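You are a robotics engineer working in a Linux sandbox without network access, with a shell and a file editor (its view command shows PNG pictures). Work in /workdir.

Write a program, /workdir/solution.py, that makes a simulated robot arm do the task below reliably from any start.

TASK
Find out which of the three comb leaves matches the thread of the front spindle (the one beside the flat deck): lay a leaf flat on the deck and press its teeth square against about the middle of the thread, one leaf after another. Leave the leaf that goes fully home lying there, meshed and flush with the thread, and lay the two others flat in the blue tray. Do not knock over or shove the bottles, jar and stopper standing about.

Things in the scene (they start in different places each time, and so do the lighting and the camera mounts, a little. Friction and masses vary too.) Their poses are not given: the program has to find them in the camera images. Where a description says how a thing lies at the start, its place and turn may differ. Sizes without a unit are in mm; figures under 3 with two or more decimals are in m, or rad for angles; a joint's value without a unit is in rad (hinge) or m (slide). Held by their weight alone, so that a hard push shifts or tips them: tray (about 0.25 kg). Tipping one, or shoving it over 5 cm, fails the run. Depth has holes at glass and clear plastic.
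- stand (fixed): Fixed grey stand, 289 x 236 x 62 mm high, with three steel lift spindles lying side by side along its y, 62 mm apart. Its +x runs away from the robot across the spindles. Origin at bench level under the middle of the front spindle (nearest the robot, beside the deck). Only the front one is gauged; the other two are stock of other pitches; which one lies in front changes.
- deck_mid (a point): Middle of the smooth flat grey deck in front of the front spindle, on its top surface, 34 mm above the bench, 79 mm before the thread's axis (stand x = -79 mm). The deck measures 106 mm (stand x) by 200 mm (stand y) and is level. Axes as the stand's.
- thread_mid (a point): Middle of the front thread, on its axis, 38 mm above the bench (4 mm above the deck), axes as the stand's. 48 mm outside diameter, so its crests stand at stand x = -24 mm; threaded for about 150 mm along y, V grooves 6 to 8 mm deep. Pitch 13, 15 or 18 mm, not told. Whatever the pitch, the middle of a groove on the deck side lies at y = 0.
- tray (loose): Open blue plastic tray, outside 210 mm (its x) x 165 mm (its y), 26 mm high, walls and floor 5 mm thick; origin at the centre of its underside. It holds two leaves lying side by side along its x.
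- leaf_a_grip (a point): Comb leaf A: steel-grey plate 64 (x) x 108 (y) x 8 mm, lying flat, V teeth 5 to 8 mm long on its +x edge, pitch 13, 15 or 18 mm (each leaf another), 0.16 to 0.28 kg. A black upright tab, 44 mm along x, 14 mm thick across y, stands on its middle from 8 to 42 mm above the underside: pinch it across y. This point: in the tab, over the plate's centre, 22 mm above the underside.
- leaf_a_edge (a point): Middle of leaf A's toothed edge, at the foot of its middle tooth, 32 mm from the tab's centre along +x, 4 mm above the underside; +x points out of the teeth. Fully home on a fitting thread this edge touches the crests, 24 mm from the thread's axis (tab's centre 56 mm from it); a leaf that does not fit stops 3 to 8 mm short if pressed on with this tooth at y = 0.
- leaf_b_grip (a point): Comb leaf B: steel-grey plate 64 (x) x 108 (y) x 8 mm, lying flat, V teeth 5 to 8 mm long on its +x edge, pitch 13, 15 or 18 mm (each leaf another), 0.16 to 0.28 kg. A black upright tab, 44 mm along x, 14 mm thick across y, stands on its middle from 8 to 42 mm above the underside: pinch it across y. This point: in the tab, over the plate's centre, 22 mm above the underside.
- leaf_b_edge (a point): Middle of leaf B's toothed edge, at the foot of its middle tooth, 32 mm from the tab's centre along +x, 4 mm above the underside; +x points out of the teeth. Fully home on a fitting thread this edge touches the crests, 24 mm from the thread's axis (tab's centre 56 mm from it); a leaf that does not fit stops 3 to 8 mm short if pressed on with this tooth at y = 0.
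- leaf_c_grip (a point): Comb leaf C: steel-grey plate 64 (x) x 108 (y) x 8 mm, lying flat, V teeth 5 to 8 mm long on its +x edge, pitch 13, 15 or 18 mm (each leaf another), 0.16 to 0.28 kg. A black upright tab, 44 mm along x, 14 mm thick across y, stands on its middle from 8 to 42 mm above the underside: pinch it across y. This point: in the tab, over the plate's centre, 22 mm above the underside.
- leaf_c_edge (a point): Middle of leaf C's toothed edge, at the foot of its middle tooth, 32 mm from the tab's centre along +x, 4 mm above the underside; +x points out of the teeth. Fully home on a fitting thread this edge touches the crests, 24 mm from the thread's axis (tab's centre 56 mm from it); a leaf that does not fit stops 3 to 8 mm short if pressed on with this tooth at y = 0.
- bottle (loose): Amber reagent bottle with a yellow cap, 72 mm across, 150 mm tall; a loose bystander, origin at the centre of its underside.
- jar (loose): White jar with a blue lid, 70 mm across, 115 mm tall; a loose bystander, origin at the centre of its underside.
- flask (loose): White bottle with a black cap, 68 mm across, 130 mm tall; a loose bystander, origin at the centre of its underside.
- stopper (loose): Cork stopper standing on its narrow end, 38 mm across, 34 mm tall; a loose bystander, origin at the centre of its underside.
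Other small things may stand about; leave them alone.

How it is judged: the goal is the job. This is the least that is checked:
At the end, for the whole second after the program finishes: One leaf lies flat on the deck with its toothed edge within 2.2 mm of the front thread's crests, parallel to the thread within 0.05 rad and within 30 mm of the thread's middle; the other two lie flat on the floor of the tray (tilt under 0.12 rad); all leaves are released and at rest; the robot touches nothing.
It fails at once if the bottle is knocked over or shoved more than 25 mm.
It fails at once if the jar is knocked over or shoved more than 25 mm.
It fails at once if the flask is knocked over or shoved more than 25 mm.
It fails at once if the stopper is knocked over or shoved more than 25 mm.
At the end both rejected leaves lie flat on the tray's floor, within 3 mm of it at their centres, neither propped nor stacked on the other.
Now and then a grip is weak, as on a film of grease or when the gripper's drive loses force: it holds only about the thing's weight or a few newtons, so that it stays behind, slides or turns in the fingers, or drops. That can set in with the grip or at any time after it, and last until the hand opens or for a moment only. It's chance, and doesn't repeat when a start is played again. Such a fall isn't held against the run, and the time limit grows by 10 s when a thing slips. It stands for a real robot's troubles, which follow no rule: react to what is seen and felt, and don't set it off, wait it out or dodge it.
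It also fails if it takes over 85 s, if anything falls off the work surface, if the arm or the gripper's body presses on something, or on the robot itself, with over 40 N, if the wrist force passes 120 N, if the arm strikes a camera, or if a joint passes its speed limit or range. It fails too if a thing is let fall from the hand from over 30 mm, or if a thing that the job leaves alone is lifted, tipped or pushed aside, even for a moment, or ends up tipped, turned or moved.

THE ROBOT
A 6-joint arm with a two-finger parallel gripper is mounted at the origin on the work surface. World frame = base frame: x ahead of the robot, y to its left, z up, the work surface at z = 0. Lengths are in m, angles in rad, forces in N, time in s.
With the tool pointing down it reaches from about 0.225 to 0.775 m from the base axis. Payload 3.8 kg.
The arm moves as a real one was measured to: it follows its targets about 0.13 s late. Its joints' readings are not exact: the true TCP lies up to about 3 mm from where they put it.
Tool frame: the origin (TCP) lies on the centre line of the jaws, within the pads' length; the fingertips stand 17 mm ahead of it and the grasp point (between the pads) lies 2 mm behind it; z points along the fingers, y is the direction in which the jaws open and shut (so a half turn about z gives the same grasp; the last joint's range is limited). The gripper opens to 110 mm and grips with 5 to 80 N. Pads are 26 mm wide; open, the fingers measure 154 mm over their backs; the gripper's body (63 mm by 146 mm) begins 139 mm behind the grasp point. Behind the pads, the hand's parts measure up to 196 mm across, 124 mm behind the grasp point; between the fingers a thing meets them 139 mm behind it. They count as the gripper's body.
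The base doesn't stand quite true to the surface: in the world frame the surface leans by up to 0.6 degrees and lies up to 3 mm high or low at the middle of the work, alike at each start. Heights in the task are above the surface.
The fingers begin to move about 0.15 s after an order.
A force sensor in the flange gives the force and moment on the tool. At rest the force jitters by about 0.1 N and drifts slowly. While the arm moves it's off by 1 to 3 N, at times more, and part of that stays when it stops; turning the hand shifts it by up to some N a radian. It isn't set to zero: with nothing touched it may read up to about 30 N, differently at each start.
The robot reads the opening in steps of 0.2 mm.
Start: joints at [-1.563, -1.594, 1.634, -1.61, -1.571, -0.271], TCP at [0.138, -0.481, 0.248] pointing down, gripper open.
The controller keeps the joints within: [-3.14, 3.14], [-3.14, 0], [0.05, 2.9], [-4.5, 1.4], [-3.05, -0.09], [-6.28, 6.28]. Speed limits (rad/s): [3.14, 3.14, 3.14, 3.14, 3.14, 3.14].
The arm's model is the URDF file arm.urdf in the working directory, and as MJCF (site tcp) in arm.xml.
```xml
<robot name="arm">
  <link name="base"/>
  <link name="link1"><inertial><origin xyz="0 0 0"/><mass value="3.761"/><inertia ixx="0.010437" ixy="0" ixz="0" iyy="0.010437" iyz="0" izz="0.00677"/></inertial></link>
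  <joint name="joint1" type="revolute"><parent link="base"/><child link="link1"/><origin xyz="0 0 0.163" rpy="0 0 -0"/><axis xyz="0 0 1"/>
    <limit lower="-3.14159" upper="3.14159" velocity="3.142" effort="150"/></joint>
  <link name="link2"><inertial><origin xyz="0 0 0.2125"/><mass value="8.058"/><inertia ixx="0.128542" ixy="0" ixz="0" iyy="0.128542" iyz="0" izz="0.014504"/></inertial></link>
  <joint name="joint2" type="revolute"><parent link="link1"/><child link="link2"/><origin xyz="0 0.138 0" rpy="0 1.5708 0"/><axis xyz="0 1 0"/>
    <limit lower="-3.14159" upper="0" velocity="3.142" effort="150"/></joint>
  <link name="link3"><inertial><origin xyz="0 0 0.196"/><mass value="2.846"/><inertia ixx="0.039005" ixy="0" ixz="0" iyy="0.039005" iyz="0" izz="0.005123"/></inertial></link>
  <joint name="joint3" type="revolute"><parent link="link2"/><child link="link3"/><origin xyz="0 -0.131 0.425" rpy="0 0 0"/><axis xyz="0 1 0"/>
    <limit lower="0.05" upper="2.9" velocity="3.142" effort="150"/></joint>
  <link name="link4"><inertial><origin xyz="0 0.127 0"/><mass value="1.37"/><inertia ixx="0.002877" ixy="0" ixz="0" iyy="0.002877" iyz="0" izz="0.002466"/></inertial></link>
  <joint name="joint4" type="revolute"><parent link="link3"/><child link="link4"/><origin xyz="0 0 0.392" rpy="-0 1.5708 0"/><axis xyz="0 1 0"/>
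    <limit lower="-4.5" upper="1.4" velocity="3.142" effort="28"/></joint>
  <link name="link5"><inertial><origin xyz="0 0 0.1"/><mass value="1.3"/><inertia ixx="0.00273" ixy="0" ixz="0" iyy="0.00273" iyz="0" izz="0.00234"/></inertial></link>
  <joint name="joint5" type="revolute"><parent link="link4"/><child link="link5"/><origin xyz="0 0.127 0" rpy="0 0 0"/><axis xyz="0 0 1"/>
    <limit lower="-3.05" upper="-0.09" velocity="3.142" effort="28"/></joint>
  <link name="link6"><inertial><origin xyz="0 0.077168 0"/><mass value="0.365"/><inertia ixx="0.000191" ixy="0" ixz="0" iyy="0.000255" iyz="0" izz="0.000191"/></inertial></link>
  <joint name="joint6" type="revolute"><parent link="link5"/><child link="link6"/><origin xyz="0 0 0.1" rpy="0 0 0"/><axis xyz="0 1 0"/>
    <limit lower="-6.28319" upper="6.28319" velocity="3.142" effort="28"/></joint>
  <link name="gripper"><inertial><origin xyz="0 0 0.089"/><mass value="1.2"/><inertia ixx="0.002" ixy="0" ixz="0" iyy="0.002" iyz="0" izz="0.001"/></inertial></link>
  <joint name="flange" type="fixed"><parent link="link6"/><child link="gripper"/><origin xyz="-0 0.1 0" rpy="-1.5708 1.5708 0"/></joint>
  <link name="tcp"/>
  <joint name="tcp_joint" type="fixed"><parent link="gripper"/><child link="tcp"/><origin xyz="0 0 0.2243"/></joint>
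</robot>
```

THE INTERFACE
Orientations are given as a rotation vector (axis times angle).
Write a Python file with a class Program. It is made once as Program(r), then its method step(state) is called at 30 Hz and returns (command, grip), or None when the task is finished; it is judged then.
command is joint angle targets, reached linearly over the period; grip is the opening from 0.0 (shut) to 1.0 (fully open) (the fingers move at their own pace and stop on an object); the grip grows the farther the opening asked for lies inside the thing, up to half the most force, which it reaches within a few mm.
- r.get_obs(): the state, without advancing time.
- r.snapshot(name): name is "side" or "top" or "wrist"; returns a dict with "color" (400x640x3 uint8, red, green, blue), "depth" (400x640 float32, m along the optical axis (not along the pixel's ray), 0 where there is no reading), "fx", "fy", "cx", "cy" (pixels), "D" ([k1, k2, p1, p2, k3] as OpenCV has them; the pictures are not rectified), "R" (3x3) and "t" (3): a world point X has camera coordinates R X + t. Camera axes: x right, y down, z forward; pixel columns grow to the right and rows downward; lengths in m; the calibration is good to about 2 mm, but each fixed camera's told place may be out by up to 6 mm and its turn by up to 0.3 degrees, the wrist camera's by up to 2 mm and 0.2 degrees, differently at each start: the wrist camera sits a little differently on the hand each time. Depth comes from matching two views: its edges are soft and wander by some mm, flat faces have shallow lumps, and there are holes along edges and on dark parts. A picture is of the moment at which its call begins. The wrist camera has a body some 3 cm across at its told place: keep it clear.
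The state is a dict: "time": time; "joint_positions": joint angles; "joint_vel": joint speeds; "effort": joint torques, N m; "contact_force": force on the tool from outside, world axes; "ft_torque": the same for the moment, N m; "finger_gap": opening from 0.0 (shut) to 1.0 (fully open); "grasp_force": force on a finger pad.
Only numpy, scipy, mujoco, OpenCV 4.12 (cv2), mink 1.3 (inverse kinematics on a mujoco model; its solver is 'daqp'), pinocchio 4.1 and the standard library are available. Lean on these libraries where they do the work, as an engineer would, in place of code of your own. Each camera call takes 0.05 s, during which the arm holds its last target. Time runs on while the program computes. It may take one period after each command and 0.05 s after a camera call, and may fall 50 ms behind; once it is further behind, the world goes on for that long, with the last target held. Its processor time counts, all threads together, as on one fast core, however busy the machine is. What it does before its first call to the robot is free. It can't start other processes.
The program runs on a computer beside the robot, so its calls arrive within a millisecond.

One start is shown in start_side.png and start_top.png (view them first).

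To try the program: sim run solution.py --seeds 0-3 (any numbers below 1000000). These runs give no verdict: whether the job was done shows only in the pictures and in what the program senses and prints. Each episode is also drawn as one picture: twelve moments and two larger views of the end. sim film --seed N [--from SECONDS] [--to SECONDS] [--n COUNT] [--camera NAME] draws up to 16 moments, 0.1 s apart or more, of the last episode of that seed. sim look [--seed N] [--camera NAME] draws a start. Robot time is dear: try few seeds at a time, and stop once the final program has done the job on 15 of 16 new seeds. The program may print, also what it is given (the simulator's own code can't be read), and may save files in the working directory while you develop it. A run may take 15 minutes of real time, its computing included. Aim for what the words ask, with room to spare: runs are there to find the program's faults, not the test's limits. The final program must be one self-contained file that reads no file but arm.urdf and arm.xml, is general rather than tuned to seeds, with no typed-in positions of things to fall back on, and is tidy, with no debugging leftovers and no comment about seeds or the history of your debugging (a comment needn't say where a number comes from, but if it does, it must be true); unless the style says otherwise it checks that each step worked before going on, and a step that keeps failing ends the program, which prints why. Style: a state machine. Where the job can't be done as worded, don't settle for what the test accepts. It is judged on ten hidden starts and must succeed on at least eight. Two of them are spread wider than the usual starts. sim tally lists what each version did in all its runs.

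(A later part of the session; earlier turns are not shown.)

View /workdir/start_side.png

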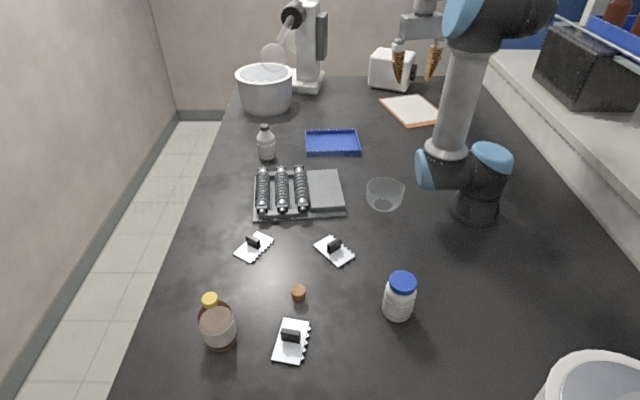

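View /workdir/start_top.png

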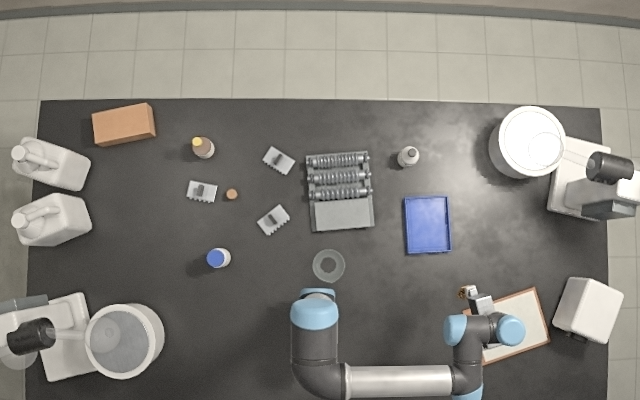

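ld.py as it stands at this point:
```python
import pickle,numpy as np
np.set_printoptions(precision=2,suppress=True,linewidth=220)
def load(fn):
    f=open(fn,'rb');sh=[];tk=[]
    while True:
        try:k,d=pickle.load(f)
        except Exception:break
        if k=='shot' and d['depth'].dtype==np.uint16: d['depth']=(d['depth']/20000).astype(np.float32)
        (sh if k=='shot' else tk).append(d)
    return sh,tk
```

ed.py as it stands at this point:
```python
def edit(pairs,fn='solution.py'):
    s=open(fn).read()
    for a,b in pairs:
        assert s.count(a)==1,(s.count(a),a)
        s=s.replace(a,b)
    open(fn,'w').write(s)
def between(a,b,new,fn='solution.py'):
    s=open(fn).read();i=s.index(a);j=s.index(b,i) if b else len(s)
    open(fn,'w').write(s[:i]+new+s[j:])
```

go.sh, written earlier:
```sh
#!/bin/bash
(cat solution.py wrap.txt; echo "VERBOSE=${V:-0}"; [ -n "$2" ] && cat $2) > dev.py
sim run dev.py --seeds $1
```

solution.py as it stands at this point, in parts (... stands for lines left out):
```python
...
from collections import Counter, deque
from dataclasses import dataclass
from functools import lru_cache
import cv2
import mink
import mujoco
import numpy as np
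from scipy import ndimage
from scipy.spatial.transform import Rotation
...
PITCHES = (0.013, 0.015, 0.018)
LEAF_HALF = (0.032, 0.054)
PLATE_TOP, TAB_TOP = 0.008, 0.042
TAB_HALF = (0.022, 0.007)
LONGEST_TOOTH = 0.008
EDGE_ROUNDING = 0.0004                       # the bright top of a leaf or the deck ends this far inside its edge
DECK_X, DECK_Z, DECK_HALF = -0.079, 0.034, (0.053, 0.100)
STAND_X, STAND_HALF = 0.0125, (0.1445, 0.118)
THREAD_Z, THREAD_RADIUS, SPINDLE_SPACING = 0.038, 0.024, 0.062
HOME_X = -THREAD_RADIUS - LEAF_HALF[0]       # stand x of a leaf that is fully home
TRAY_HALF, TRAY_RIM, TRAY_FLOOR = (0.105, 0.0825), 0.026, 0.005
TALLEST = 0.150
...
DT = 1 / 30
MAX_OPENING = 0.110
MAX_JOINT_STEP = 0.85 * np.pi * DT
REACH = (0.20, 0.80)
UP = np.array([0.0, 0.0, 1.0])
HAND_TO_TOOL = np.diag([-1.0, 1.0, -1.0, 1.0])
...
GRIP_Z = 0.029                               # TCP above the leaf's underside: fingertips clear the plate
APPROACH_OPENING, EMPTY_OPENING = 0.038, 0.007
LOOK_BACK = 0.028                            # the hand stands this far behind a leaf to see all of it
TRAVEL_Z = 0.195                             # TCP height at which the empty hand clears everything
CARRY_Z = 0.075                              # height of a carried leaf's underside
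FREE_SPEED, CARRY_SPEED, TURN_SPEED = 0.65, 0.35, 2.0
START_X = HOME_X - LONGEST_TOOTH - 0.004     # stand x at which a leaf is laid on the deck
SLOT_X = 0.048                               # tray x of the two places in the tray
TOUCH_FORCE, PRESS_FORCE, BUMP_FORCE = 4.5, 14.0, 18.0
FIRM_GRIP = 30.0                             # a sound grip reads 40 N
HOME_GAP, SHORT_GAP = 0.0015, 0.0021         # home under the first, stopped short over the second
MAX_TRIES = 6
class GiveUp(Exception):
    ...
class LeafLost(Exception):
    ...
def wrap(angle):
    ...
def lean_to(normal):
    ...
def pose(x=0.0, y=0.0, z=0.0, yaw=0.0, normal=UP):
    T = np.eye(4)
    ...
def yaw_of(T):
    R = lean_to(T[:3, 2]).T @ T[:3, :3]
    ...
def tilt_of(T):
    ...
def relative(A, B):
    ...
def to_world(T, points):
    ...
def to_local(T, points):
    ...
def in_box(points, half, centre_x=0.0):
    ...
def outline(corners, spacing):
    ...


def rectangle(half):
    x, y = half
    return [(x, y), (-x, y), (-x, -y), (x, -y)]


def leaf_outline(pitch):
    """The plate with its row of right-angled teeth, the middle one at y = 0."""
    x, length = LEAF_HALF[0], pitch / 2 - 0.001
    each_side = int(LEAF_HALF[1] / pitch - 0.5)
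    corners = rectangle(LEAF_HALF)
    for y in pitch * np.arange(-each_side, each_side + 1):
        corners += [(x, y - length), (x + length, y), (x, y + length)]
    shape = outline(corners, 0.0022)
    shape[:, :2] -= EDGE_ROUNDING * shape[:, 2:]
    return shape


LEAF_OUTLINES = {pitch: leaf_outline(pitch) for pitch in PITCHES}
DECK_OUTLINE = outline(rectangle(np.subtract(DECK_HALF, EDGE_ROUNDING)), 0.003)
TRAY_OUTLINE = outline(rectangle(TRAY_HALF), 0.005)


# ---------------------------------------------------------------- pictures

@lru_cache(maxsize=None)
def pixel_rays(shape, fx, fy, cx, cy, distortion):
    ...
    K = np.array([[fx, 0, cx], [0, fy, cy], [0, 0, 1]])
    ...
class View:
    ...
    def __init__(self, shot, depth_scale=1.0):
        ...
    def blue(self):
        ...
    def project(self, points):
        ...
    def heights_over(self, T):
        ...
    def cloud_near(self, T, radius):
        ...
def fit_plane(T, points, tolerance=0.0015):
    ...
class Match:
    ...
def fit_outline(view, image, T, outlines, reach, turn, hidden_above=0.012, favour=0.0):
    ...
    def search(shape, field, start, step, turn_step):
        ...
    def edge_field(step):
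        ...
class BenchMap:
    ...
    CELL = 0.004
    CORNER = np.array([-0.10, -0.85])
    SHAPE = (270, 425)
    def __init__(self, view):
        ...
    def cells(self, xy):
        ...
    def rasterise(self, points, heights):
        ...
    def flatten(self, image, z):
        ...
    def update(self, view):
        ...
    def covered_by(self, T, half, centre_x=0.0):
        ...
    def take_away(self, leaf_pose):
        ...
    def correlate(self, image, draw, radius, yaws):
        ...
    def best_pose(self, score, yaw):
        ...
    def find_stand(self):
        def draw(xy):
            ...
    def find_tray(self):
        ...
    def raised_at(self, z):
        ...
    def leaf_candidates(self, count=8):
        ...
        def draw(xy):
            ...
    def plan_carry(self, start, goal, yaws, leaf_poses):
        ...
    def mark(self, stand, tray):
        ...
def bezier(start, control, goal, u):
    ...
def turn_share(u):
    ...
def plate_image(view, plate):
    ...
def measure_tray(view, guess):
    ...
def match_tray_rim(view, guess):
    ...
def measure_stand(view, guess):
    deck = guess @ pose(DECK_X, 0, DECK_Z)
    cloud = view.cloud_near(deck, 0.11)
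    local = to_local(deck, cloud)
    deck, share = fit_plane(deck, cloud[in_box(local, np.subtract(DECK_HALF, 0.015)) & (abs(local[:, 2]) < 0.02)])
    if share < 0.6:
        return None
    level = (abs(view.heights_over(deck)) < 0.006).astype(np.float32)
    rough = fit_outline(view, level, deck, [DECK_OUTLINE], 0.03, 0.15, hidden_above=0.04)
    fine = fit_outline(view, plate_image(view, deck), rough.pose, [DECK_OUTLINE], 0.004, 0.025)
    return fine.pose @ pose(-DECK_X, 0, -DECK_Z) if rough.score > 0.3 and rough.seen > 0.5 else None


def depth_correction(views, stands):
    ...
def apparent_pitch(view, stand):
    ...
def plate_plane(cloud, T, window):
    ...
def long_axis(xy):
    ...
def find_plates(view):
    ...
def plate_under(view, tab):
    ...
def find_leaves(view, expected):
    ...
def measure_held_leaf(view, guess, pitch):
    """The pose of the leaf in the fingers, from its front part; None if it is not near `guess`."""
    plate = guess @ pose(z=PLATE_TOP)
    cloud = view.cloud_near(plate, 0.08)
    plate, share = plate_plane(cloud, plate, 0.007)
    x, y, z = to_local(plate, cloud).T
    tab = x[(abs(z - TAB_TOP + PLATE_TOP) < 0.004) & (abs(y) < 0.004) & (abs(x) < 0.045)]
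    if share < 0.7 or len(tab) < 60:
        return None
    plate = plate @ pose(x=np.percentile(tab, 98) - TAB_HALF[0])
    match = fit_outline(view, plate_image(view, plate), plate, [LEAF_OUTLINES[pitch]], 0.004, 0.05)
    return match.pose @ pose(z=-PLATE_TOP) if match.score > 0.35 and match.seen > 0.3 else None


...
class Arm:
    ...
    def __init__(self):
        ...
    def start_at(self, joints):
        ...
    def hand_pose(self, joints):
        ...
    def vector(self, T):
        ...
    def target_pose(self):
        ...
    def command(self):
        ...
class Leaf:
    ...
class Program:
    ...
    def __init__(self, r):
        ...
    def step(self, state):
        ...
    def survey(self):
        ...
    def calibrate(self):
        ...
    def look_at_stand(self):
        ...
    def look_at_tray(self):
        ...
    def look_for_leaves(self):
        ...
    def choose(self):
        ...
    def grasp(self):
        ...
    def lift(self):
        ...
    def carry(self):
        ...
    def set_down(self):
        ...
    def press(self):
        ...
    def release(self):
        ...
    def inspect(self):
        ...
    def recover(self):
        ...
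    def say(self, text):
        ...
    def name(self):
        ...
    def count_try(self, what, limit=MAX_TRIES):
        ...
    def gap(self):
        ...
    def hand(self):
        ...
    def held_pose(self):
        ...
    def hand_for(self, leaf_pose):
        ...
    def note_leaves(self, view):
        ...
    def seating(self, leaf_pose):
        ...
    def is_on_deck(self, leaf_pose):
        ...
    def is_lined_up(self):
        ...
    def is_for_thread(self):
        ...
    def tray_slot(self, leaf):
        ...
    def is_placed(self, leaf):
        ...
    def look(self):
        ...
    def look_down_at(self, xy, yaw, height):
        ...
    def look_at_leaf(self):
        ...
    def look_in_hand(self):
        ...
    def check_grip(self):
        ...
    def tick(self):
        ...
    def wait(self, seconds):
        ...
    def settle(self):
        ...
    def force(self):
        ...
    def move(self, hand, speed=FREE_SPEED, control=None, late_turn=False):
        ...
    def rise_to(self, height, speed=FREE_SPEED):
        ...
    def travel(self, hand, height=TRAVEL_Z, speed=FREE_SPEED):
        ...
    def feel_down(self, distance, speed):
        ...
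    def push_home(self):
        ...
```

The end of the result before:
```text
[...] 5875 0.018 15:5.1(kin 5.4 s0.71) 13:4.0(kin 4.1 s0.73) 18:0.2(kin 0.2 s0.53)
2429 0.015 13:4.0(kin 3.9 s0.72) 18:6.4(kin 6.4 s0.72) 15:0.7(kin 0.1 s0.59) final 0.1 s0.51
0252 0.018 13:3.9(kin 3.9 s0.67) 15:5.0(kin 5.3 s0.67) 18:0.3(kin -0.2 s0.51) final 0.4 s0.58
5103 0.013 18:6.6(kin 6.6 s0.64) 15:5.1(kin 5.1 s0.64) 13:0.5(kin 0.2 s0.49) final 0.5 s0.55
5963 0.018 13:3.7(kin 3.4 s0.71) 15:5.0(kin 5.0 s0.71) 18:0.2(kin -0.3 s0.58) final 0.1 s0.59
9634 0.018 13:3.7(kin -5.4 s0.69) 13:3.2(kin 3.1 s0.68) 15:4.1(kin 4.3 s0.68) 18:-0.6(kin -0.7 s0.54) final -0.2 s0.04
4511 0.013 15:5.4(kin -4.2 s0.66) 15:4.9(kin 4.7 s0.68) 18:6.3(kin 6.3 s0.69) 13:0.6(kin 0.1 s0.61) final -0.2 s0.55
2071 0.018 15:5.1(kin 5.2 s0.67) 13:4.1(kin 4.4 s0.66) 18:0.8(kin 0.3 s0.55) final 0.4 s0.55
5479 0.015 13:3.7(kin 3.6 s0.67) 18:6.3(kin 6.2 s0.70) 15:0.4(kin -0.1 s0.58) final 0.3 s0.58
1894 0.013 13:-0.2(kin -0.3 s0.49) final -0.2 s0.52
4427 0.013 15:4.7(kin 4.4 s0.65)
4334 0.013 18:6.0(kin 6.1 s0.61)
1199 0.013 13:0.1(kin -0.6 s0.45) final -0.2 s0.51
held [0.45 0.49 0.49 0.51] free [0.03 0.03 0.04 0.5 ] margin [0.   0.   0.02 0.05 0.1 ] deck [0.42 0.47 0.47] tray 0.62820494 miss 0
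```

```bash
cd /workdir; cat > t11.py <<'E'
import sys,glob,importlib,numpy as np
from ld import load
for name in('v1','solution'):
  S=importlib.import_module(name);print(name)
  for fn in sorted(glob.glob('data/r_*')):
    sh,tk=load(fn)
    for s in sh:
      if s['state']=='press' and S.relative(s['stand'],s['hand']@s['in_hand'])[0,3]>-.058 and S.relative(s['stand'],s['hand']@s['in_hand'])[0,3]<-.054:
        v=S.View(s);P=S.measure_held_leaf(v,s['hand']@s['in_hand'],s['pitch'])@S.pose(z=.008);K=s['hand']@s['in_hand'];P=P@S.pose(S.relative(P,K)[0,3]);im=S.plate_image(v,P)
        print(fn[-8:-4],np.array([S.fit_outline(v,im,P@S.pose(x),[S.LEAF_OUTLINES[s['pitch']]],.0005,.01).score for x in np.arange(-.004,.0031,.001)]))
E
python3 t11.py
```

```text
v1
5875 [0.41 0.45 0.48 0.57 0.59 0.57 0.46 0.45]
2429 [0.36 0.39 0.51 0.66 0.66 0.53 0.47 0.48]
0252 [0.38 0.41 0.49 0.57 0.58 0.5  0.42 0.45]
5103 [0.36 0.38 0.45 0.57 0.57 0.49 0.43 0.45]
5963 [0.42 0.43 0.52 0.63 0.62 0.57 0.48 0.48]
9634 [0.45 0.46 0.48 0.59 0.62 0.51 0.44 0.47]
4511 [0.35 0.35 0.5  0.64 0.64 0.54 0.44 0.49]
2071 [0.4  0.4  0.51 0.62 0.62 0.5  0.43 0.45]
5479 [0.38 0.44 0.56 0.66 0.66 0.54 0.47 0.49]
1894 [0.4  0.42 0.47 0.59 0.6  0.52 0.47 0.48]
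1199 [0.53 0.57 0.54 0.55 0.56 0.51 0.49 0.52]
solution
5875 [0.34 0.37 0.38 0.5  0.54 0.5  0.42 0.41]
2429 [0.3  0.32 0.45 0.58 0.58 0.47 0.42 0.43]
0252 [0.33 0.35 0.41 0.5  0.51 0.43 0.36 0.4 ]
5103 [0.3  0.3  0.37 0.48 0.49 0.43 0.38 0.41]
5963 [0.35 0.36 0.46 0.56 0.56 0.5  0.41 0.44]
9634 [0.38 0.38 0.41 0.51 0.52 0.44 0.4  0.44]
4511 [0.3  0.31 0.45 0.61 0.61 0.48 0.4  0.45]
2071 [0.34 0.35 0.44 0.55 0.56 0.44 0.4  0.41]
5479 [0.32 0.37 0.48 0.58 0.58 0.48 0.42 0.48]
1894 [0.31 0.3  0.37 0.48 0.48 0.45 0.41 0.43]
1199 [0.4  0.45 0.38 0.46 0.46 0.46 0.44 0.47]
```

```bash
cd /workdir; python3 - <<'E'
from ed import *
edit([("""def leaf_outline(pitch):
    \"\"\"The plate with its row of right-angled teeth, the middle one at y = 0.\"\"\"
""","""def leaf_outline(pitch):
    \"\"\"The plate with its row of right-angled teeth, the middle one at y = 0, and the line of their feet.

    That line is what shows of the toothed edge when the teeth are in the shadow of the thread.
    \"\"\"
"""),
("""    shape = outline(corners, 0.0022)
""","""    plate = outline(rectangle(LEAF_HALF), 0.0022)
    feet = plate[(plate[:, 2] > 0.5) & (abs(plate[:, 1]) < (each_side + 0.5) * pitch)]
    shape = np.vstack([outline(corners, 0.0022), feet])
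""")])
E
export OMP_NUM_THREADS=1; sed -i "s/in('v1','solution')/in('solution',)/" t11.py; python3 t11.py > /tmp/v1 & python3 t10.py solution > /tmp/v2; wait; cat /tmp/v1 /tmp/v2
```

```text
solution
5875 [0.25 0.28 0.28 0.46 0.5  0.42 0.35 0.35]
2429 [0.22 0.23 0.34 0.47 0.48 0.41 0.31 0.32]
0252 [0.26 0.28 0.31 0.48 0.49 0.35 0.33 0.33]
5103 [0.24 0.24 0.29 0.46 0.47 0.36 0.32 0.33]
5963 [0.26 0.31 0.35 0.5  0.51 0.41 0.34 0.36]
9634 [0.28 0.3  0.33 0.4  0.48 0.46 0.34 0.32]
4511 [0.22 0.23 0.34 0.53 0.54 0.37 0.33 0.34]
2071 [0.27 0.28 0.36 0.52 0.52 0.36 0.32 0.32]
5479 [0.27 0.3  0.35 0.5  0.51 0.4  0.34 0.36]
1894 [0.22 0.22 0.29 0.44 0.44 0.36 0.38 0.37]
1199 [0.33 0.35 0.3  0.39 0.54 0.54 0.4  0.35]
5875 0.018 15:5.3(kin 5.4 s0.62) 13:4.2(kin 4.1 s0.63) 18:0.2(kin 0.2 s0.50)
2429 0.015 13:4.0(kin 3.9 s0.60) 18:6.6(kin 6.4 s0.59) 15:0.3(kin 0.1 s0.49) final 0.2 s0.47
0252 0.018 13:4.1(kin 3.9 s0.59) 15:5.2(kin 5.3 s0.58) 18:0.1(kin -0.2 s0.49) final 0.4 s0.53
5103 0.013 18:6.6(kin 6.6 s0.59) 15:5.1(kin 5.1 s0.60) 13:0.3(kin 0.2 s0.49) final 0.5 s0.52
5963 0.018 13:4.1(kin 3.4 s0.62) 15:5.0(kin 5.0 s0.60) 18:0.2(kin -0.3 s0.51) final 0.0 s0.55
9634 0.018 13:3.7(kin -5.4 s0.63) 13:3.2(kin 3.1 s0.57) 15:3.9(kin 4.3 s0.59) 18:-0.8(kin -0.7 s0.50) final -0.4 s0.03
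4511 0.013 15:5.4(kin -4.2 s0.56) 15:4.9(kin 4.7 s0.58) 18:6.5(kin 6.3 s0.60) 13:0.4(kin 0.1 s0.54) final -0.1 s0.52
2071 0.018 15:5.1(kin 5.2 s0.58) 13:4.5(kin 4.4 s0.60) 18:0.6(kin 0.3 s0.52) final 0.5 s0.52
5479 0.015 13:4.1(kin 3.6 s0.57) 18:6.3(kin 6.2 s0.59) 15:0.2(kin -0.1 s0.52) final 0.2 s0.55
1894 0.013 13:0.0(kin -0.3 s0.45) final -0.2 s0.48
4427 0.013 15:4.7(kin 4.4 s0.59)
4334 0.013 18:6.0(kin 6.1 s0.55)
1199 0.013 13:-0.9(kin -0.6 s0.53) final -0.9 s0.53
held [0.45 0.48 0.49 0.49] free [0.03 0.03 0.04 0.36] margin [0.   0.   0.02 0.04 0.08] deck [0.42 0.47 0.47] tray 0.62820494 miss 0
```

```bash
cd /workdir; python3 - <<'E'
from ed import *
between("def leaf_outline(pitch):","DECK_OUTLINE =",'''def leaf_outline(pitch, with_feet=False):
    """The plate with its row of right-angled teeth, the middle one at y = 0.

    The line of their feet is what shows of the toothed edge when the teeth are in the thread's shadow.
    """
    x, length = LEAF_HALF[0], pitch / 2 - 0.001
    each_side = int(LEAF_HALF[1] / pitch - 0.5)
    corners = rectangle(LEAF_HALF)
    for y in pitch * np.arange(-each_side, each_side + 1):
        corners += [(x, y - length), (x + length, y), (x, y + length)]
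    shape = outline(corners, 0.0022)
    if with_feet:
        plate = outline(rectangle(LEAF_HALF), 0.0022)
        shape = np.vstack([shape, plate[(plate[:, 2] > 0.5) & (abs(plate[:, 1]) < (each_side + 0.5) * pitch)]])
    shape[:, :2] -= EDGE_ROUNDING * shape[:, 2:]
    return shape


LEAF_OUTLINES = {pitch: leaf_outline(pitch) for pitch in PITCHES}
HELD_LEAF_OUTLINES = {pitch: leaf_outline(pitch, with_feet=True) for pitch in PITCHES}
''')
edit([("[LEAF_OUTLINES[pitch]], 0.004, 0.05)","[HELD_LEAF_OUTLINES[pitch]], 0.004, 0.05)"),("match.score > 0.35 and match.seen > 0.3","match.score > 0.3 and match.seen > 0.3"),("rough.score > 0.3","rough.score > 0.25")])
E
echo "print('first-look margins',np.sort(F[F[:,2]>0,1])[:6])" >> t10.py; OMP_NUM_THREADS=1 python3 t10.py solution | tail -4; awk 'length>120{print FILENAME":"FNR}' solution.py; md5sum solution.py; sim run solution.py --seeds 300-307
```

```text
4334 0.013 18:6.0(kin 6.1 s0.55)
1199 0.013 13:-0.9(kin -0.6 s0.53) final -0.2 s0.51
held [0.45 0.48 0.49 0.49] free [0.03 0.03 0.04 0.5 ] margin [0.   0.   0.02 0.05 0.1 ] deck [0.42 0.47 0.47] tray 0.62820494 miss 0
first-look margins [0.05 0.1  0.1  0.11 0.11 0.11]
f56352debfa8117ac5a70586b834b648  solution.py
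seed 300: ran (61.73 s, 0.19 s of it while the program computed)
  peaks (forces smoothed over 0.04 s; joint_speed as a share of its limit): {'wrist_N': 17.58, 'joint_speed': 0.85}
  printed:
    [ 17.1 s] 13 mm leaf: 3.9 mm from the crests
    [ 28.2 s] the 18 mm leaf slipped out of the fingers
    [ 39.0 s] 18 mm leaf: 6.4 mm from the crests
    [ 58.7 s] 15 mm leaf: 0.2 mm from the crests
    [ 60.3 s] 15 mm leaf let go: 0.1 mm from the crests, skew 0.002 rad
    [ 60.4 s] done: one leaf is home on the thread and two lie in the tray
seed 301: ran (56.85 s, 0.28 s of it while the program computed)
  peaks (forces smoothed over 0.04 s; joint_speed as a share of its limit): {'wrist_N': 17.78, 'joint_speed': 0.85}
  printed:
    [ 18.6 s] 18 mm leaf: 6.5 mm from the crests
    [ 36.5 s] 15 mm leaf: 5.2 mm from the crests
    [ 53.8 s] 13 mm leaf: -0.0 mm from the crests
    [ 55.5 s] 13 mm leaf let go: -0.2 mm from the crests, skew 0.001 rad
    [ 55.5 s] done: one leaf is home on the thread and two lie in the tray
seed 302: ran (56.88 s, 0.33 s of it while the program computed)
  peaks (forces smoothed over 0.04 s; joint_speed as a share of its limit): {'wrist_N': 17.23, 'joint_speed': 0.85}
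  printed:
    [ 18.7 s] 13 mm leaf: 4.1 mm from the crests
    [ 36.6 s] 15 mm leaf: 5.2 mm from the crests
    [ 53.8 s] 18 mm leaf: -0.0 mm from the crests
    [ 55.4 s] 18 mm leaf let go: 0.2 mm from the crests, skew -0.004 rad
    [ 55.6 s] done: one leaf is home on the thread and two lie in the tray
seed 303: ran (53.97 s, 0.43 s of it while the program computed)
  peaks (forces smoothed over 0.04 s; joint_speed as a share of its limit): {'wrist_N': 17.69, 'joint_speed': 0.85}
  printed:
    [ 16.4 s] 15 mm leaf: 5.3 mm from the crests
    [ 32.7 s] 18 mm leaf: 6.7 mm from the crests
    [ 50.9 s] 13 mm leaf: 0.6 mm from the crests
    [ 52.5 s] 13 mm leaf let go: -0.3 mm from the crests, skew -0.000 rad
    [ 52.7 s] done: one leaf is home on the thread and two lie in the tray
seed 304: ran (54.43 s, 0.38 s of it while the program computed)
  peaks (forces smoothed over 0.04 s; joint_speed as a share of its limit): {'wrist_N': 18.8, 'joint_speed': 0.84}
  printed:
    [ 17.3 s] 13 mm leaf: 3.8 mm from the crests
    [ 35.4 s] 18 mm leaf: 6.2 mm from the crests
    [ 51.4 s] 15 mm leaf: 0.2 mm from the crests
    [ 53.0 s] 15 mm leaf let go: 0.0 mm from the crests, skew 0.006 rad
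    [ 53.1 s] done: one leaf is home on the thread and two lie in the tray
seed 305: ran (55.62 s, 0.43 s of it while the program computed)
  peaks (forces smoothed over 0.04 s; joint_speed as a share of its limit): {'wrist_N': 17.85, 'joint_speed': 0.85}
  printed:
    [ 18.1 s] 13 mm leaf: 4.1 mm from the crests
    [ 36.0 s] 15 mm leaf: 5.6 mm from the crests
    [ 52.6 s] 18 mm leaf: 0.4 mm from the crests
    [ 54.2 s] 18 mm leaf let go: 0.1 mm from the crests, skew 0.005 rad
    [ 54.3 s] done: one leaf is home on the thread and two lie in the tray
seed 306: ran (65.71 s, 0.61 s of it while the program computed)
  peaks (forces smoothed over 0.04 s; joint_speed as a share of its limit): {'wrist_N': 19.18, 'joint_speed': 0.69}
  printed:
    [ 12.0 s] the 18 mm leaf slipped out of the fingers
    [ 21.7 s] 18 mm leaf: 6.6 mm from the crests
    [ 40.0 s] 15 mm leaf: 5.1 mm from the crests
    [ 51.0 s] the 13 mm leaf slipped out of the fingers
    [ 62.6 s] 13 mm leaf: 0.4 mm from the crests
    [ 64.3 s] 13 mm leaf let go: 0.1 mm from the crests, skew -0.000 rad
    [ 64.4 s] done: one leaf is home on the thread and two lie in the tray
seed 307: ran (52.53 s, 0.33 s of it while the program computed)
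  peaks (forces smoothed over 0.04 s; joint_speed as a share of its limit): {'wrist_N': 17.42, 'joint_speed': 0.53}
  printed:
    [ 17.5 s] 13 mm leaf: 3.9 mm from the crests
    [ 32.7 s] 18 mm leaf: 6.7 mm from the crests
    [ 49.4 s] 15 mm leaf: 0.2 mm from the crests
    [ 51.1 s] 15 mm leaf let go: -0.3 mm from the crests, skew 0.002 rad
    [ 51.2 s] done: one leaf is home on the thread and two lie in the tray
seed 300 drawn, picture: /workdir/pics/film_44_300.png
seed 301 drawn, picture: /workdir/pics/film_44_301.png
seed 302 drawn, picture: /workdir/pics/film_44_302.png
seed 303 drawn, picture: /workdir/pics/film_44_303.png
seed 304 drawn, picture: /workdir/pics/film_44_304.png
seed 305 drawn, picture: /workdir/pics/film_44_305.png
seed 306 drawn, picture: /workdir/pics/film_44_306.png
seed 307 drawn, picture: /workdir/pics/film_44_307.png
8 run
```

```bash
cd /workdir; sim run solution.py --seeds 308-315; md5sum solution.py; for s in $(seq 300 315); do sim look --seed $s --camera top >/dev/null; done; python3 - <<'E'
import cv2,glob,numpy as np
for b in (0,1):
    T=[]
    for s in range(300+8*b,308+8*b):
        f=cv2.imread(sorted(glob.glob(f'pics/film_*_{s}.png'))[-1]);w=f[675:,:600];t=f[675:,600:];l=cv2.imread(f'pics/look_{s}.png')
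        l=cv2.resize(l,None,fx=1.125,fy=1.125)[:,60:660]
        c=lambda im:cv2.resize(im[100:320,130:480],None,fx=1.0,fy=1.0)
        r=np.hstack([w[70:290,170:430],c(l),c(t)]).copy();cv2.putText(r,str(s),(265,20),0,.7,(0,255,255),2);T.append(r)
    cv2.imwrite(f'pics/e{b}.png',np.vstack([np.hstack(T[i:i+2]) for i in range(0,8,2)]))
E
```

View /workdir/pics/e0.png

View /workdir/pics/e1.png

```text
seed 308: ran (63.6 s, 0.28 s of it while the program computed)
  peaks (forces smoothed over 0.04 s; joint_speed as a share of its limit): {'wrist_N': 19.06, 'joint_speed': 0.85}
  printed:
    [ 17.1 s] 15 mm leaf: 5.8 mm from the crests
    [ 36.0 s] 18 mm leaf: 7.1 mm from the crests
    [ 47.0 s] the 13 mm leaf has shifted in the fingers
    [ 60.5 s] 13 mm leaf: 1.0 mm from the crests
    [ 62.2 s] 13 mm leaf let go: -0.0 mm from the crests, skew -0.001 rad
    [ 62.3 s] done: one leaf is home on the thread and two lie in the tray
seed 309: ran (57.56 s, 0.29 s of it while the program computed)
  peaks (forces smoothed over 0.04 s; joint_speed as a share of its limit): {'wrist_N': 18.36, 'joint_speed': 0.62}
  printed:
    [ 20.8 s] 13 mm leaf: 4.1 mm from the crests
    [ 37.7 s] 15 mm leaf: 5.5 mm from the crests
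    [ 54.5 s] 18 mm leaf: 0.2 mm from the crests
    [ 56.2 s] 18 mm leaf let go: 0.5 mm from the crests, skew 0.002 rad
    [ 56.3 s] done: one leaf is home on the thread and two lie in the tray
seed 310: ran (62.13 s, 0.42 s of it while the program computed)
  peaks (forces smoothed over 0.04 s; joint_speed as a share of its limit): {'wrist_N': 19.47, 'joint_speed': 0.75}
  printed:
    [ 18.9 s] 18 mm leaf: 6.1 mm from the crests
    [ 37.8 s] 13 mm leaf: 3.7 mm from the crests
    [ 48.6 s] the 15 mm leaf slipped out of the fingers
    [ 59.0 s] 15 mm leaf: 0.0 mm from the crests
    [ 60.7 s] 15 mm leaf let go: 0.2 mm from the crests, skew -0.004 rad
    [ 60.8 s] done: one leaf is home on the thread and two lie in the tray
seed 311: ran (52.42 s, 0.23 s of it while the program computed)
  peaks (forces smoothed over 0.04 s; joint_speed as a share of its limit): {'wrist_N': 17.3, 'joint_speed': 0.81}
  printed:
    [ 16.9 s] 15 mm leaf: 5.7 mm from the crests
    [ 33.9 s] 18 mm leaf: 6.7 mm from the crests
    [ 49.4 s] 13 mm leaf: 0.2 mm from the crests
    [ 51.0 s] 13 mm leaf let go: -0.4 mm from the crests, skew -0.001 rad
    [ 51.1 s] done: one leaf is home on the thread and two lie in the tray
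seed 312: ran (59.42 s, 0.27 s of it while the program computed)
  peaks (forces smoothed over 0.04 s; joint_speed as a share of its limit): {'wrist_N': 19.21, 'joint_speed': 0.85}
  printed:
    [ 19.4 s] 13 mm leaf: 4.2 mm from the crests
    [ 38.2 s] 15 mm leaf: 5.5 mm from the crests
    [ 56.4 s] 18 mm leaf: 0.2 mm from the crests
    [ 58.0 s] 18 mm leaf let go: 0.0 mm from the crests, skew 0.001 rad
    [ 58.1 s] done: one leaf is home on the thread and two lie in the tray
seed 313: ran (59.12 s, 0.25 s of it while the program computed)
  peaks (forces smoothed over 0.04 s; joint_speed as a share of its limit): {'wrist_N': 18.15, 'joint_speed': 0.71}
  printed:
    [ 21.1 s] 18 mm leaf: 6.6 mm from the crests
    [ 38.2 s] 15 mm leaf: 5.6 mm from the crests
    [ 56.1 s] 13 mm leaf: 0.5 mm from the crests
    [ 57.7 s] 13 mm leaf let go: 0.3 mm from the crests, skew 0.001 rad
    [ 57.8 s] done: one leaf is home on the thread and two lie in the tray
seed 314: ran (55.9 s, 0.27 s of it while the program computed)
  peaks (forces smoothed over 0.04 s; joint_speed as a share of its limit): {'wrist_N': 17.38, 'joint_speed': 0.85}
  printed:
    [ 19.3 s] 13 mm leaf: 4.4 mm from the crests
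    [ 36.8 s] 15 mm leaf: 5.0 mm from the crests
    [ 52.8 s] 18 mm leaf: 0.5 mm from the crests
    [ 54.4 s] 18 mm leaf let go: 0.2 mm from the crests, skew -0.003 rad
    [ 54.6 s] done: one leaf is home on the thread and two lie in the tray
seed 315: ran (58.48 s, 0.42 s of it while the program computed)
  peaks (forces smoothed over 0.04 s; joint_speed as a share of its limit): {'wrist_N': 17.61, 'joint_speed': 0.69}
  printed:
    [ 20.6 s] 18 mm leaf: 6.5 mm from the crests
    [ 37.4 s] 13 mm leaf: 3.8 mm from the crests
    [ 55.4 s] 15 mm leaf: 0.0 mm from the crests
    [ 57.0 s] 15 mm leaf let go: -0.0 mm from the crests, skew 0.001 rad
    [ 57.2 s] done: one leaf is home on the thread and two lie in the tray
seed 308 drawn, picture: /workdir/pics/film_52_308.png
seed 309 drawn, picture: /workdir/pics/film_52_309.png
seed 310 drawn, picture: /workdir/pics/film_52_310.png
seed 311 drawn, picture: /workdir/pics/film_52_311.png
seed 312 drawn, picture: /workdir/pics/film_52_312.png
seed 313 drawn, picture: /workdir/pics/film_52_313.png
seed 314 drawn, picture: /workdir/pics/film_52_314.png
seed 315 drawn, picture: /workdir/pics/film_52_315.png
8 run
f56352debfa8117ac5a70586b834b648  solution.py
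[ WARN:0@0.065] global loadsave.cpp:275 findDecoder imread_('pics/look_300.png'): can't open/read file: check file path/integrity
Traceback (most recent call last):
  File "<stdin>", line 6, in <module>
cv2.error: OpenCV(4.12.0) /io/opencv/modules/imgproc/src/resize.cpp:4208: error: (-215:Assertion failed) !ssize.empty() in function 'resize'
```

```text
The path /workdir/pics/e0.png does not exist. Please provide a valid path.
```

```text
The path /workdir/pics/e1.png does not exist. Please provide a valid path.
```

```bash
cd /workdir; cat > m.py <<'E'
import cv2,glob,subprocess,numpy as np
for b in (0,1):
    T=[]
    for s in range(300+8*b,308+8*b):
        fn=subprocess.run(f'sim look --seed {s} --camera top',shell=True,capture_output=True,text=True).stdout.split()[-1]
        f=cv2.imread(sorted(glob.glob(f'pics/film_*_{s}.png'))[-1]);w=f[675:,:600];t=f[675:,600:];l=cv2.imread(fn)
        l=cv2.resize(l,None,fx=1.125,fy=1.125)[:,60:660]
        c=lambda im:im[100:320,130:480]
        r=np.hstack([w[70:290,170:430],c(l),c(t)]).copy();cv2.putText(r,str(s),(265,20),0,.7,(0,255,255),2);T.append(r)
    cv2.imwrite(f'pics/e{b}.png',np.vstack([np.hstack(T[i:i+2]) for i in range(0,8,2)]))
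E
python3 m.py; sim tally solution.py | tail -30
```

View /workdir/pics/e0.png

View /workdir/pics/e1.png

```text
versions 1-2: 7 runs
version 3, dev.py: 1 runs, on seeds 2; peak wrist force 21 N, highest fall 0 mm, largest shift of a thing to be left alone 0 mm
version 4, dev.py: 3 runs, on seeds 4-6; peak wrist force 20 N, highest fall 0 mm, largest shift of a thing to be left alone 0 mm
version 5, dev.py: 2 runs, on seeds 7-8; peak wrist force 18 N, highest fall 38 mm, largest shift of a thing to be left alone 0 mm
version 6, dev.py: 1 runs, on seeds 9; peak wrist force 17 N, highest fall 0 mm, largest shift of a thing to be left alone 0 mm
version 7, dev.py: 1 runs, on seeds 10; peak wrist force 18 N, highest fall 24 mm, largest shift of a thing to be left alone 0 mm
version 8, dev.py: 1 runs, on seeds 11; peak wrist force 21 N, highest fall 24 mm, largest shift of a thing to be left alone 0 mm
version 9, dev.py: 1 runs, on seeds 12; peak wrist force 20 N, highest fall 0 mm, largest shift of a thing to be left alone 0 mm
version 10, solution.py: 8 runs, on seeds 100-107; peak wrist force 20 N, highest fall 45 mm, largest shift of a thing to be left alone 0 mm
version 11, dev.py: 2 runs, on seeds 103,107; peak wrist force 18 N, highest fall 0 mm, largest shift of a thing to be left alone 0 mm
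version 12, solution.py: 8 runs, on seeds 200-207; peak wrist force 19 N, highest fall 0 mm, largest shift of a thing to be left alone 0 mm
version 13, dev.py: 1 runs, on seeds 205; peak wrist force 18 N, highest fall 0 mm, largest shift of a thing to be left alone 0 mm
version 14, solution.py as it stands: 16 runs, on seeds 300-315; peak wrist force 20 N, highest fall 0 mm, largest shift of a thing to be left alone 0 mm
```

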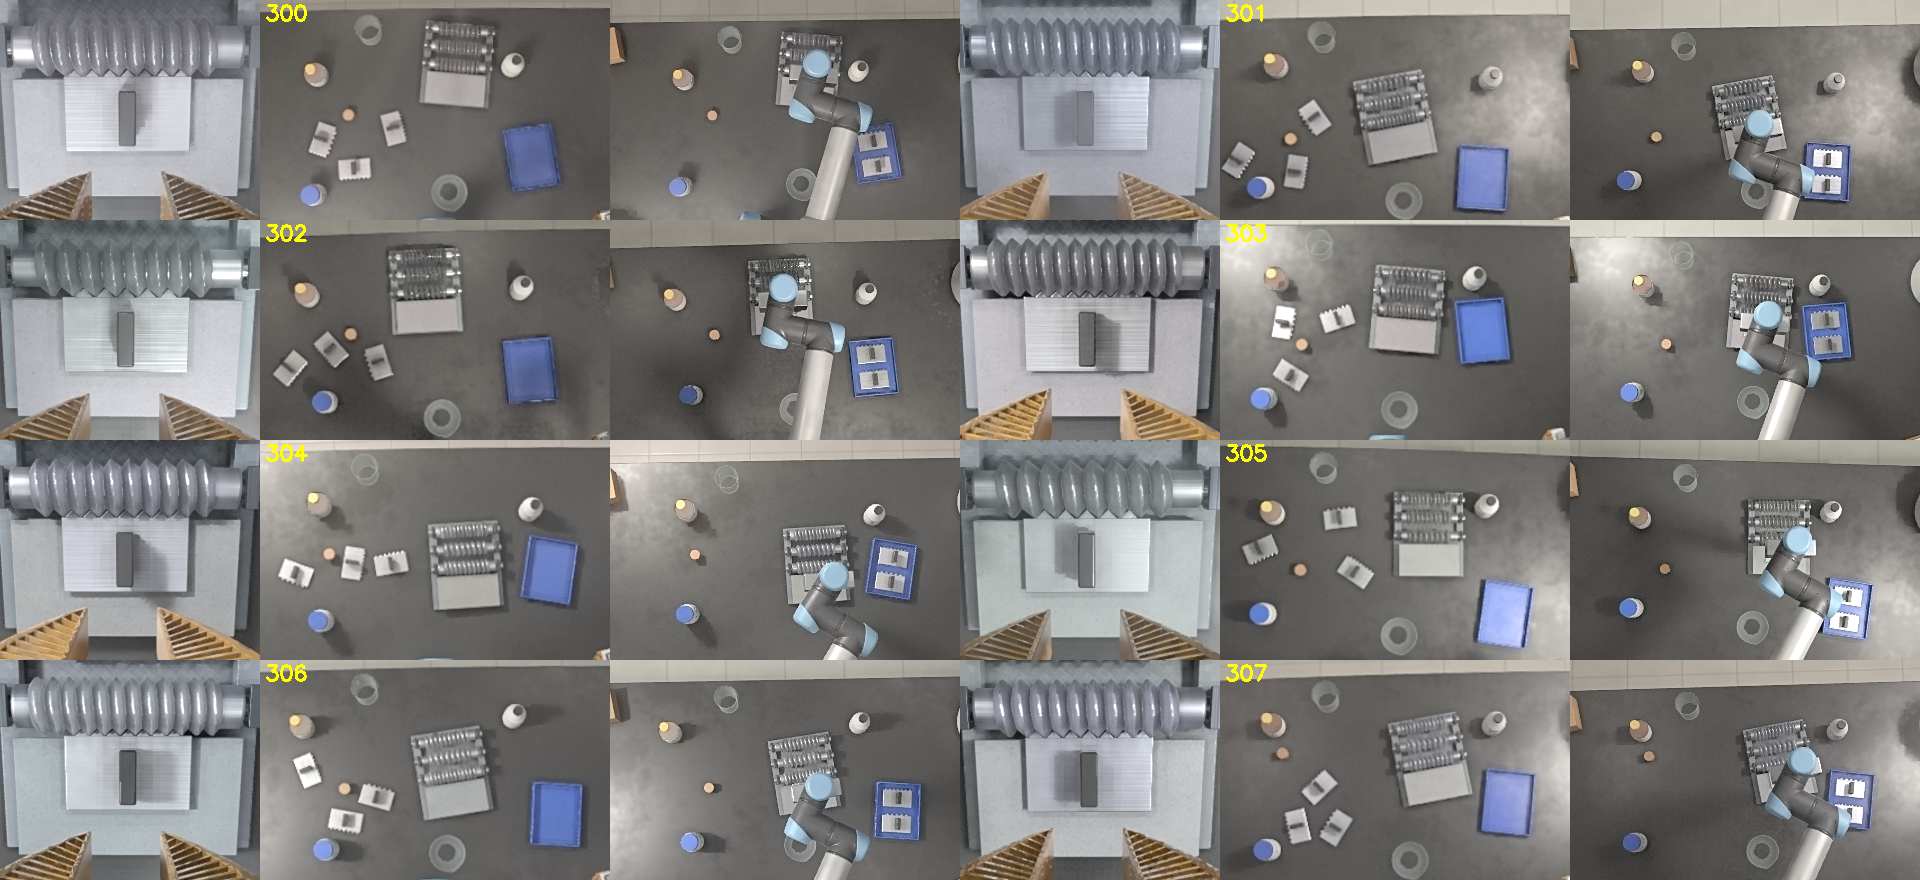

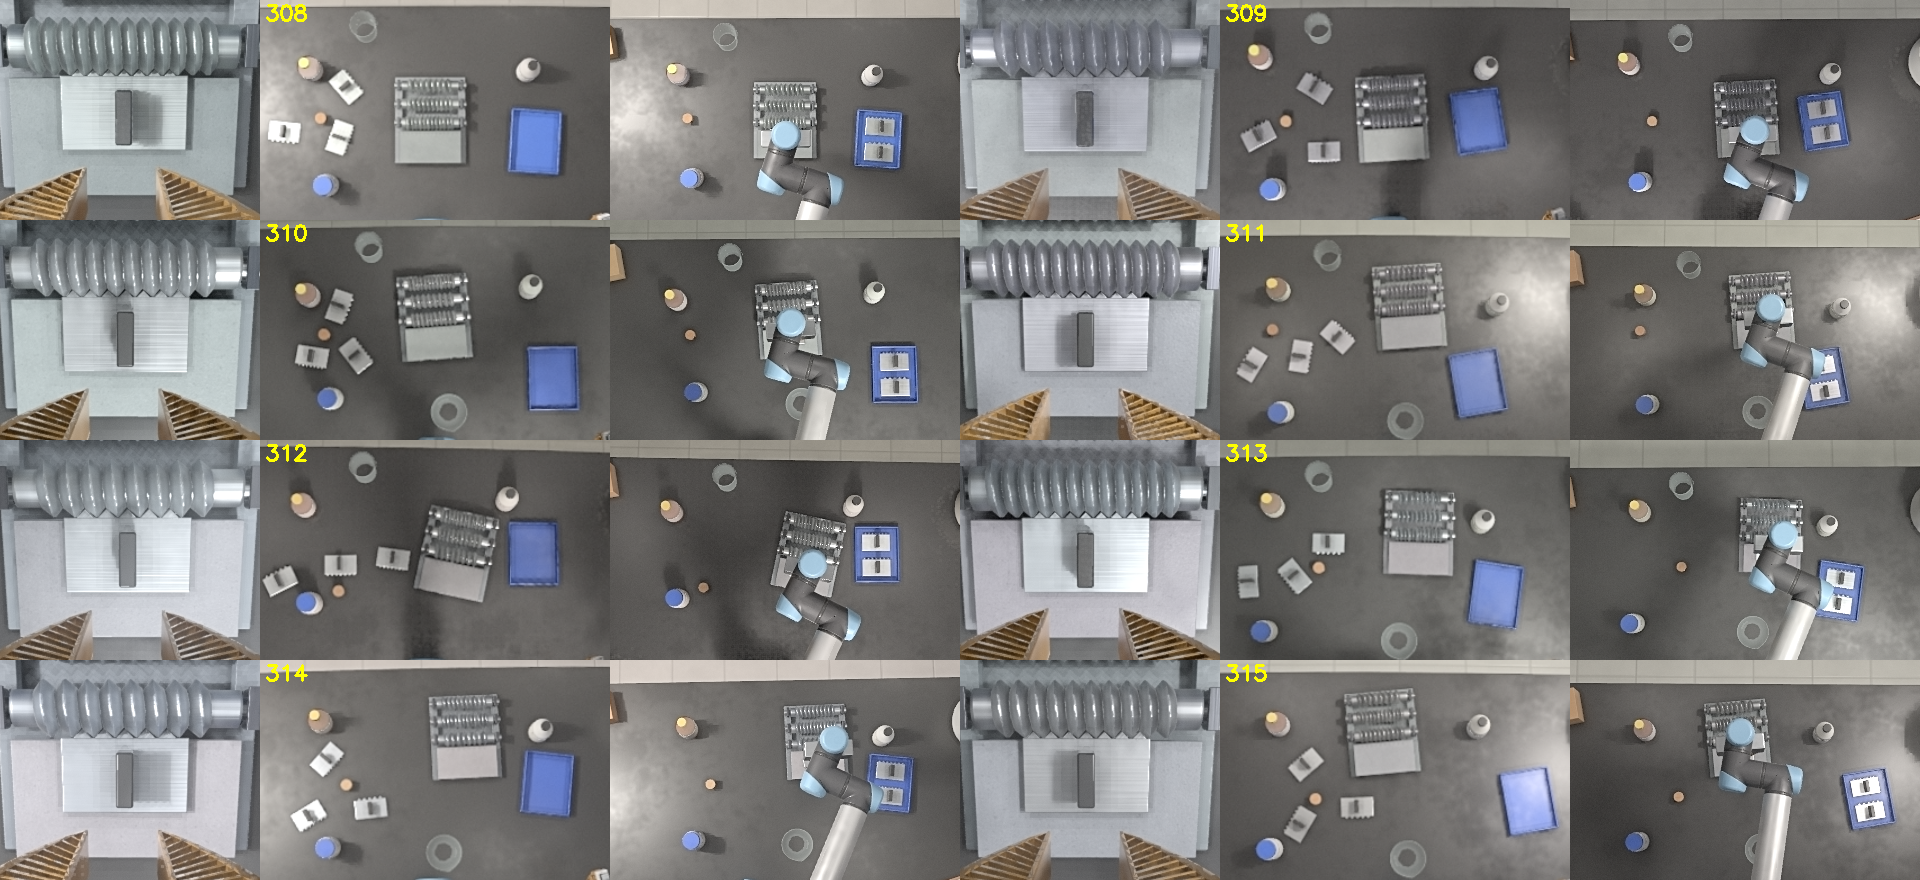

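```bash
cd /workdir; grep -n -i -E "seed|debug|pickle|open\(|todo" solution.py; grep -n "^import\|^from\|print(" solution.py; mkdir -p /tmp/dev && mv data a[0-9].py e[0-9].py t[0-9]*.py i[0-9].txt inj*.txt wrap.txt go.sh dev.py ed.py ld.py f.py p.py v.py v1.py m.py probe*.py /tmp/dev/; rm -rf __pycache__; md5sum solution.py; wc -l solution.py; ls
```

```text
10:from collections import Counter, deque
11:from dataclasses import dataclass
12:from functools import lru_cache
14:import cv2
15:import mink
16:import mujoco
17:import numpy as np
18:from scipy import ndimage
19:from scipy.spatial.transform import Rotation
881:        print(f"[{self.obs['time']:5.1f} s] {text}")
f56352debfa8117ac5a70586b834b648  solution.py
1082 solution.py
arm.urdf
arm.xml
pics
solution.py
start_side.png
start_top.png
```

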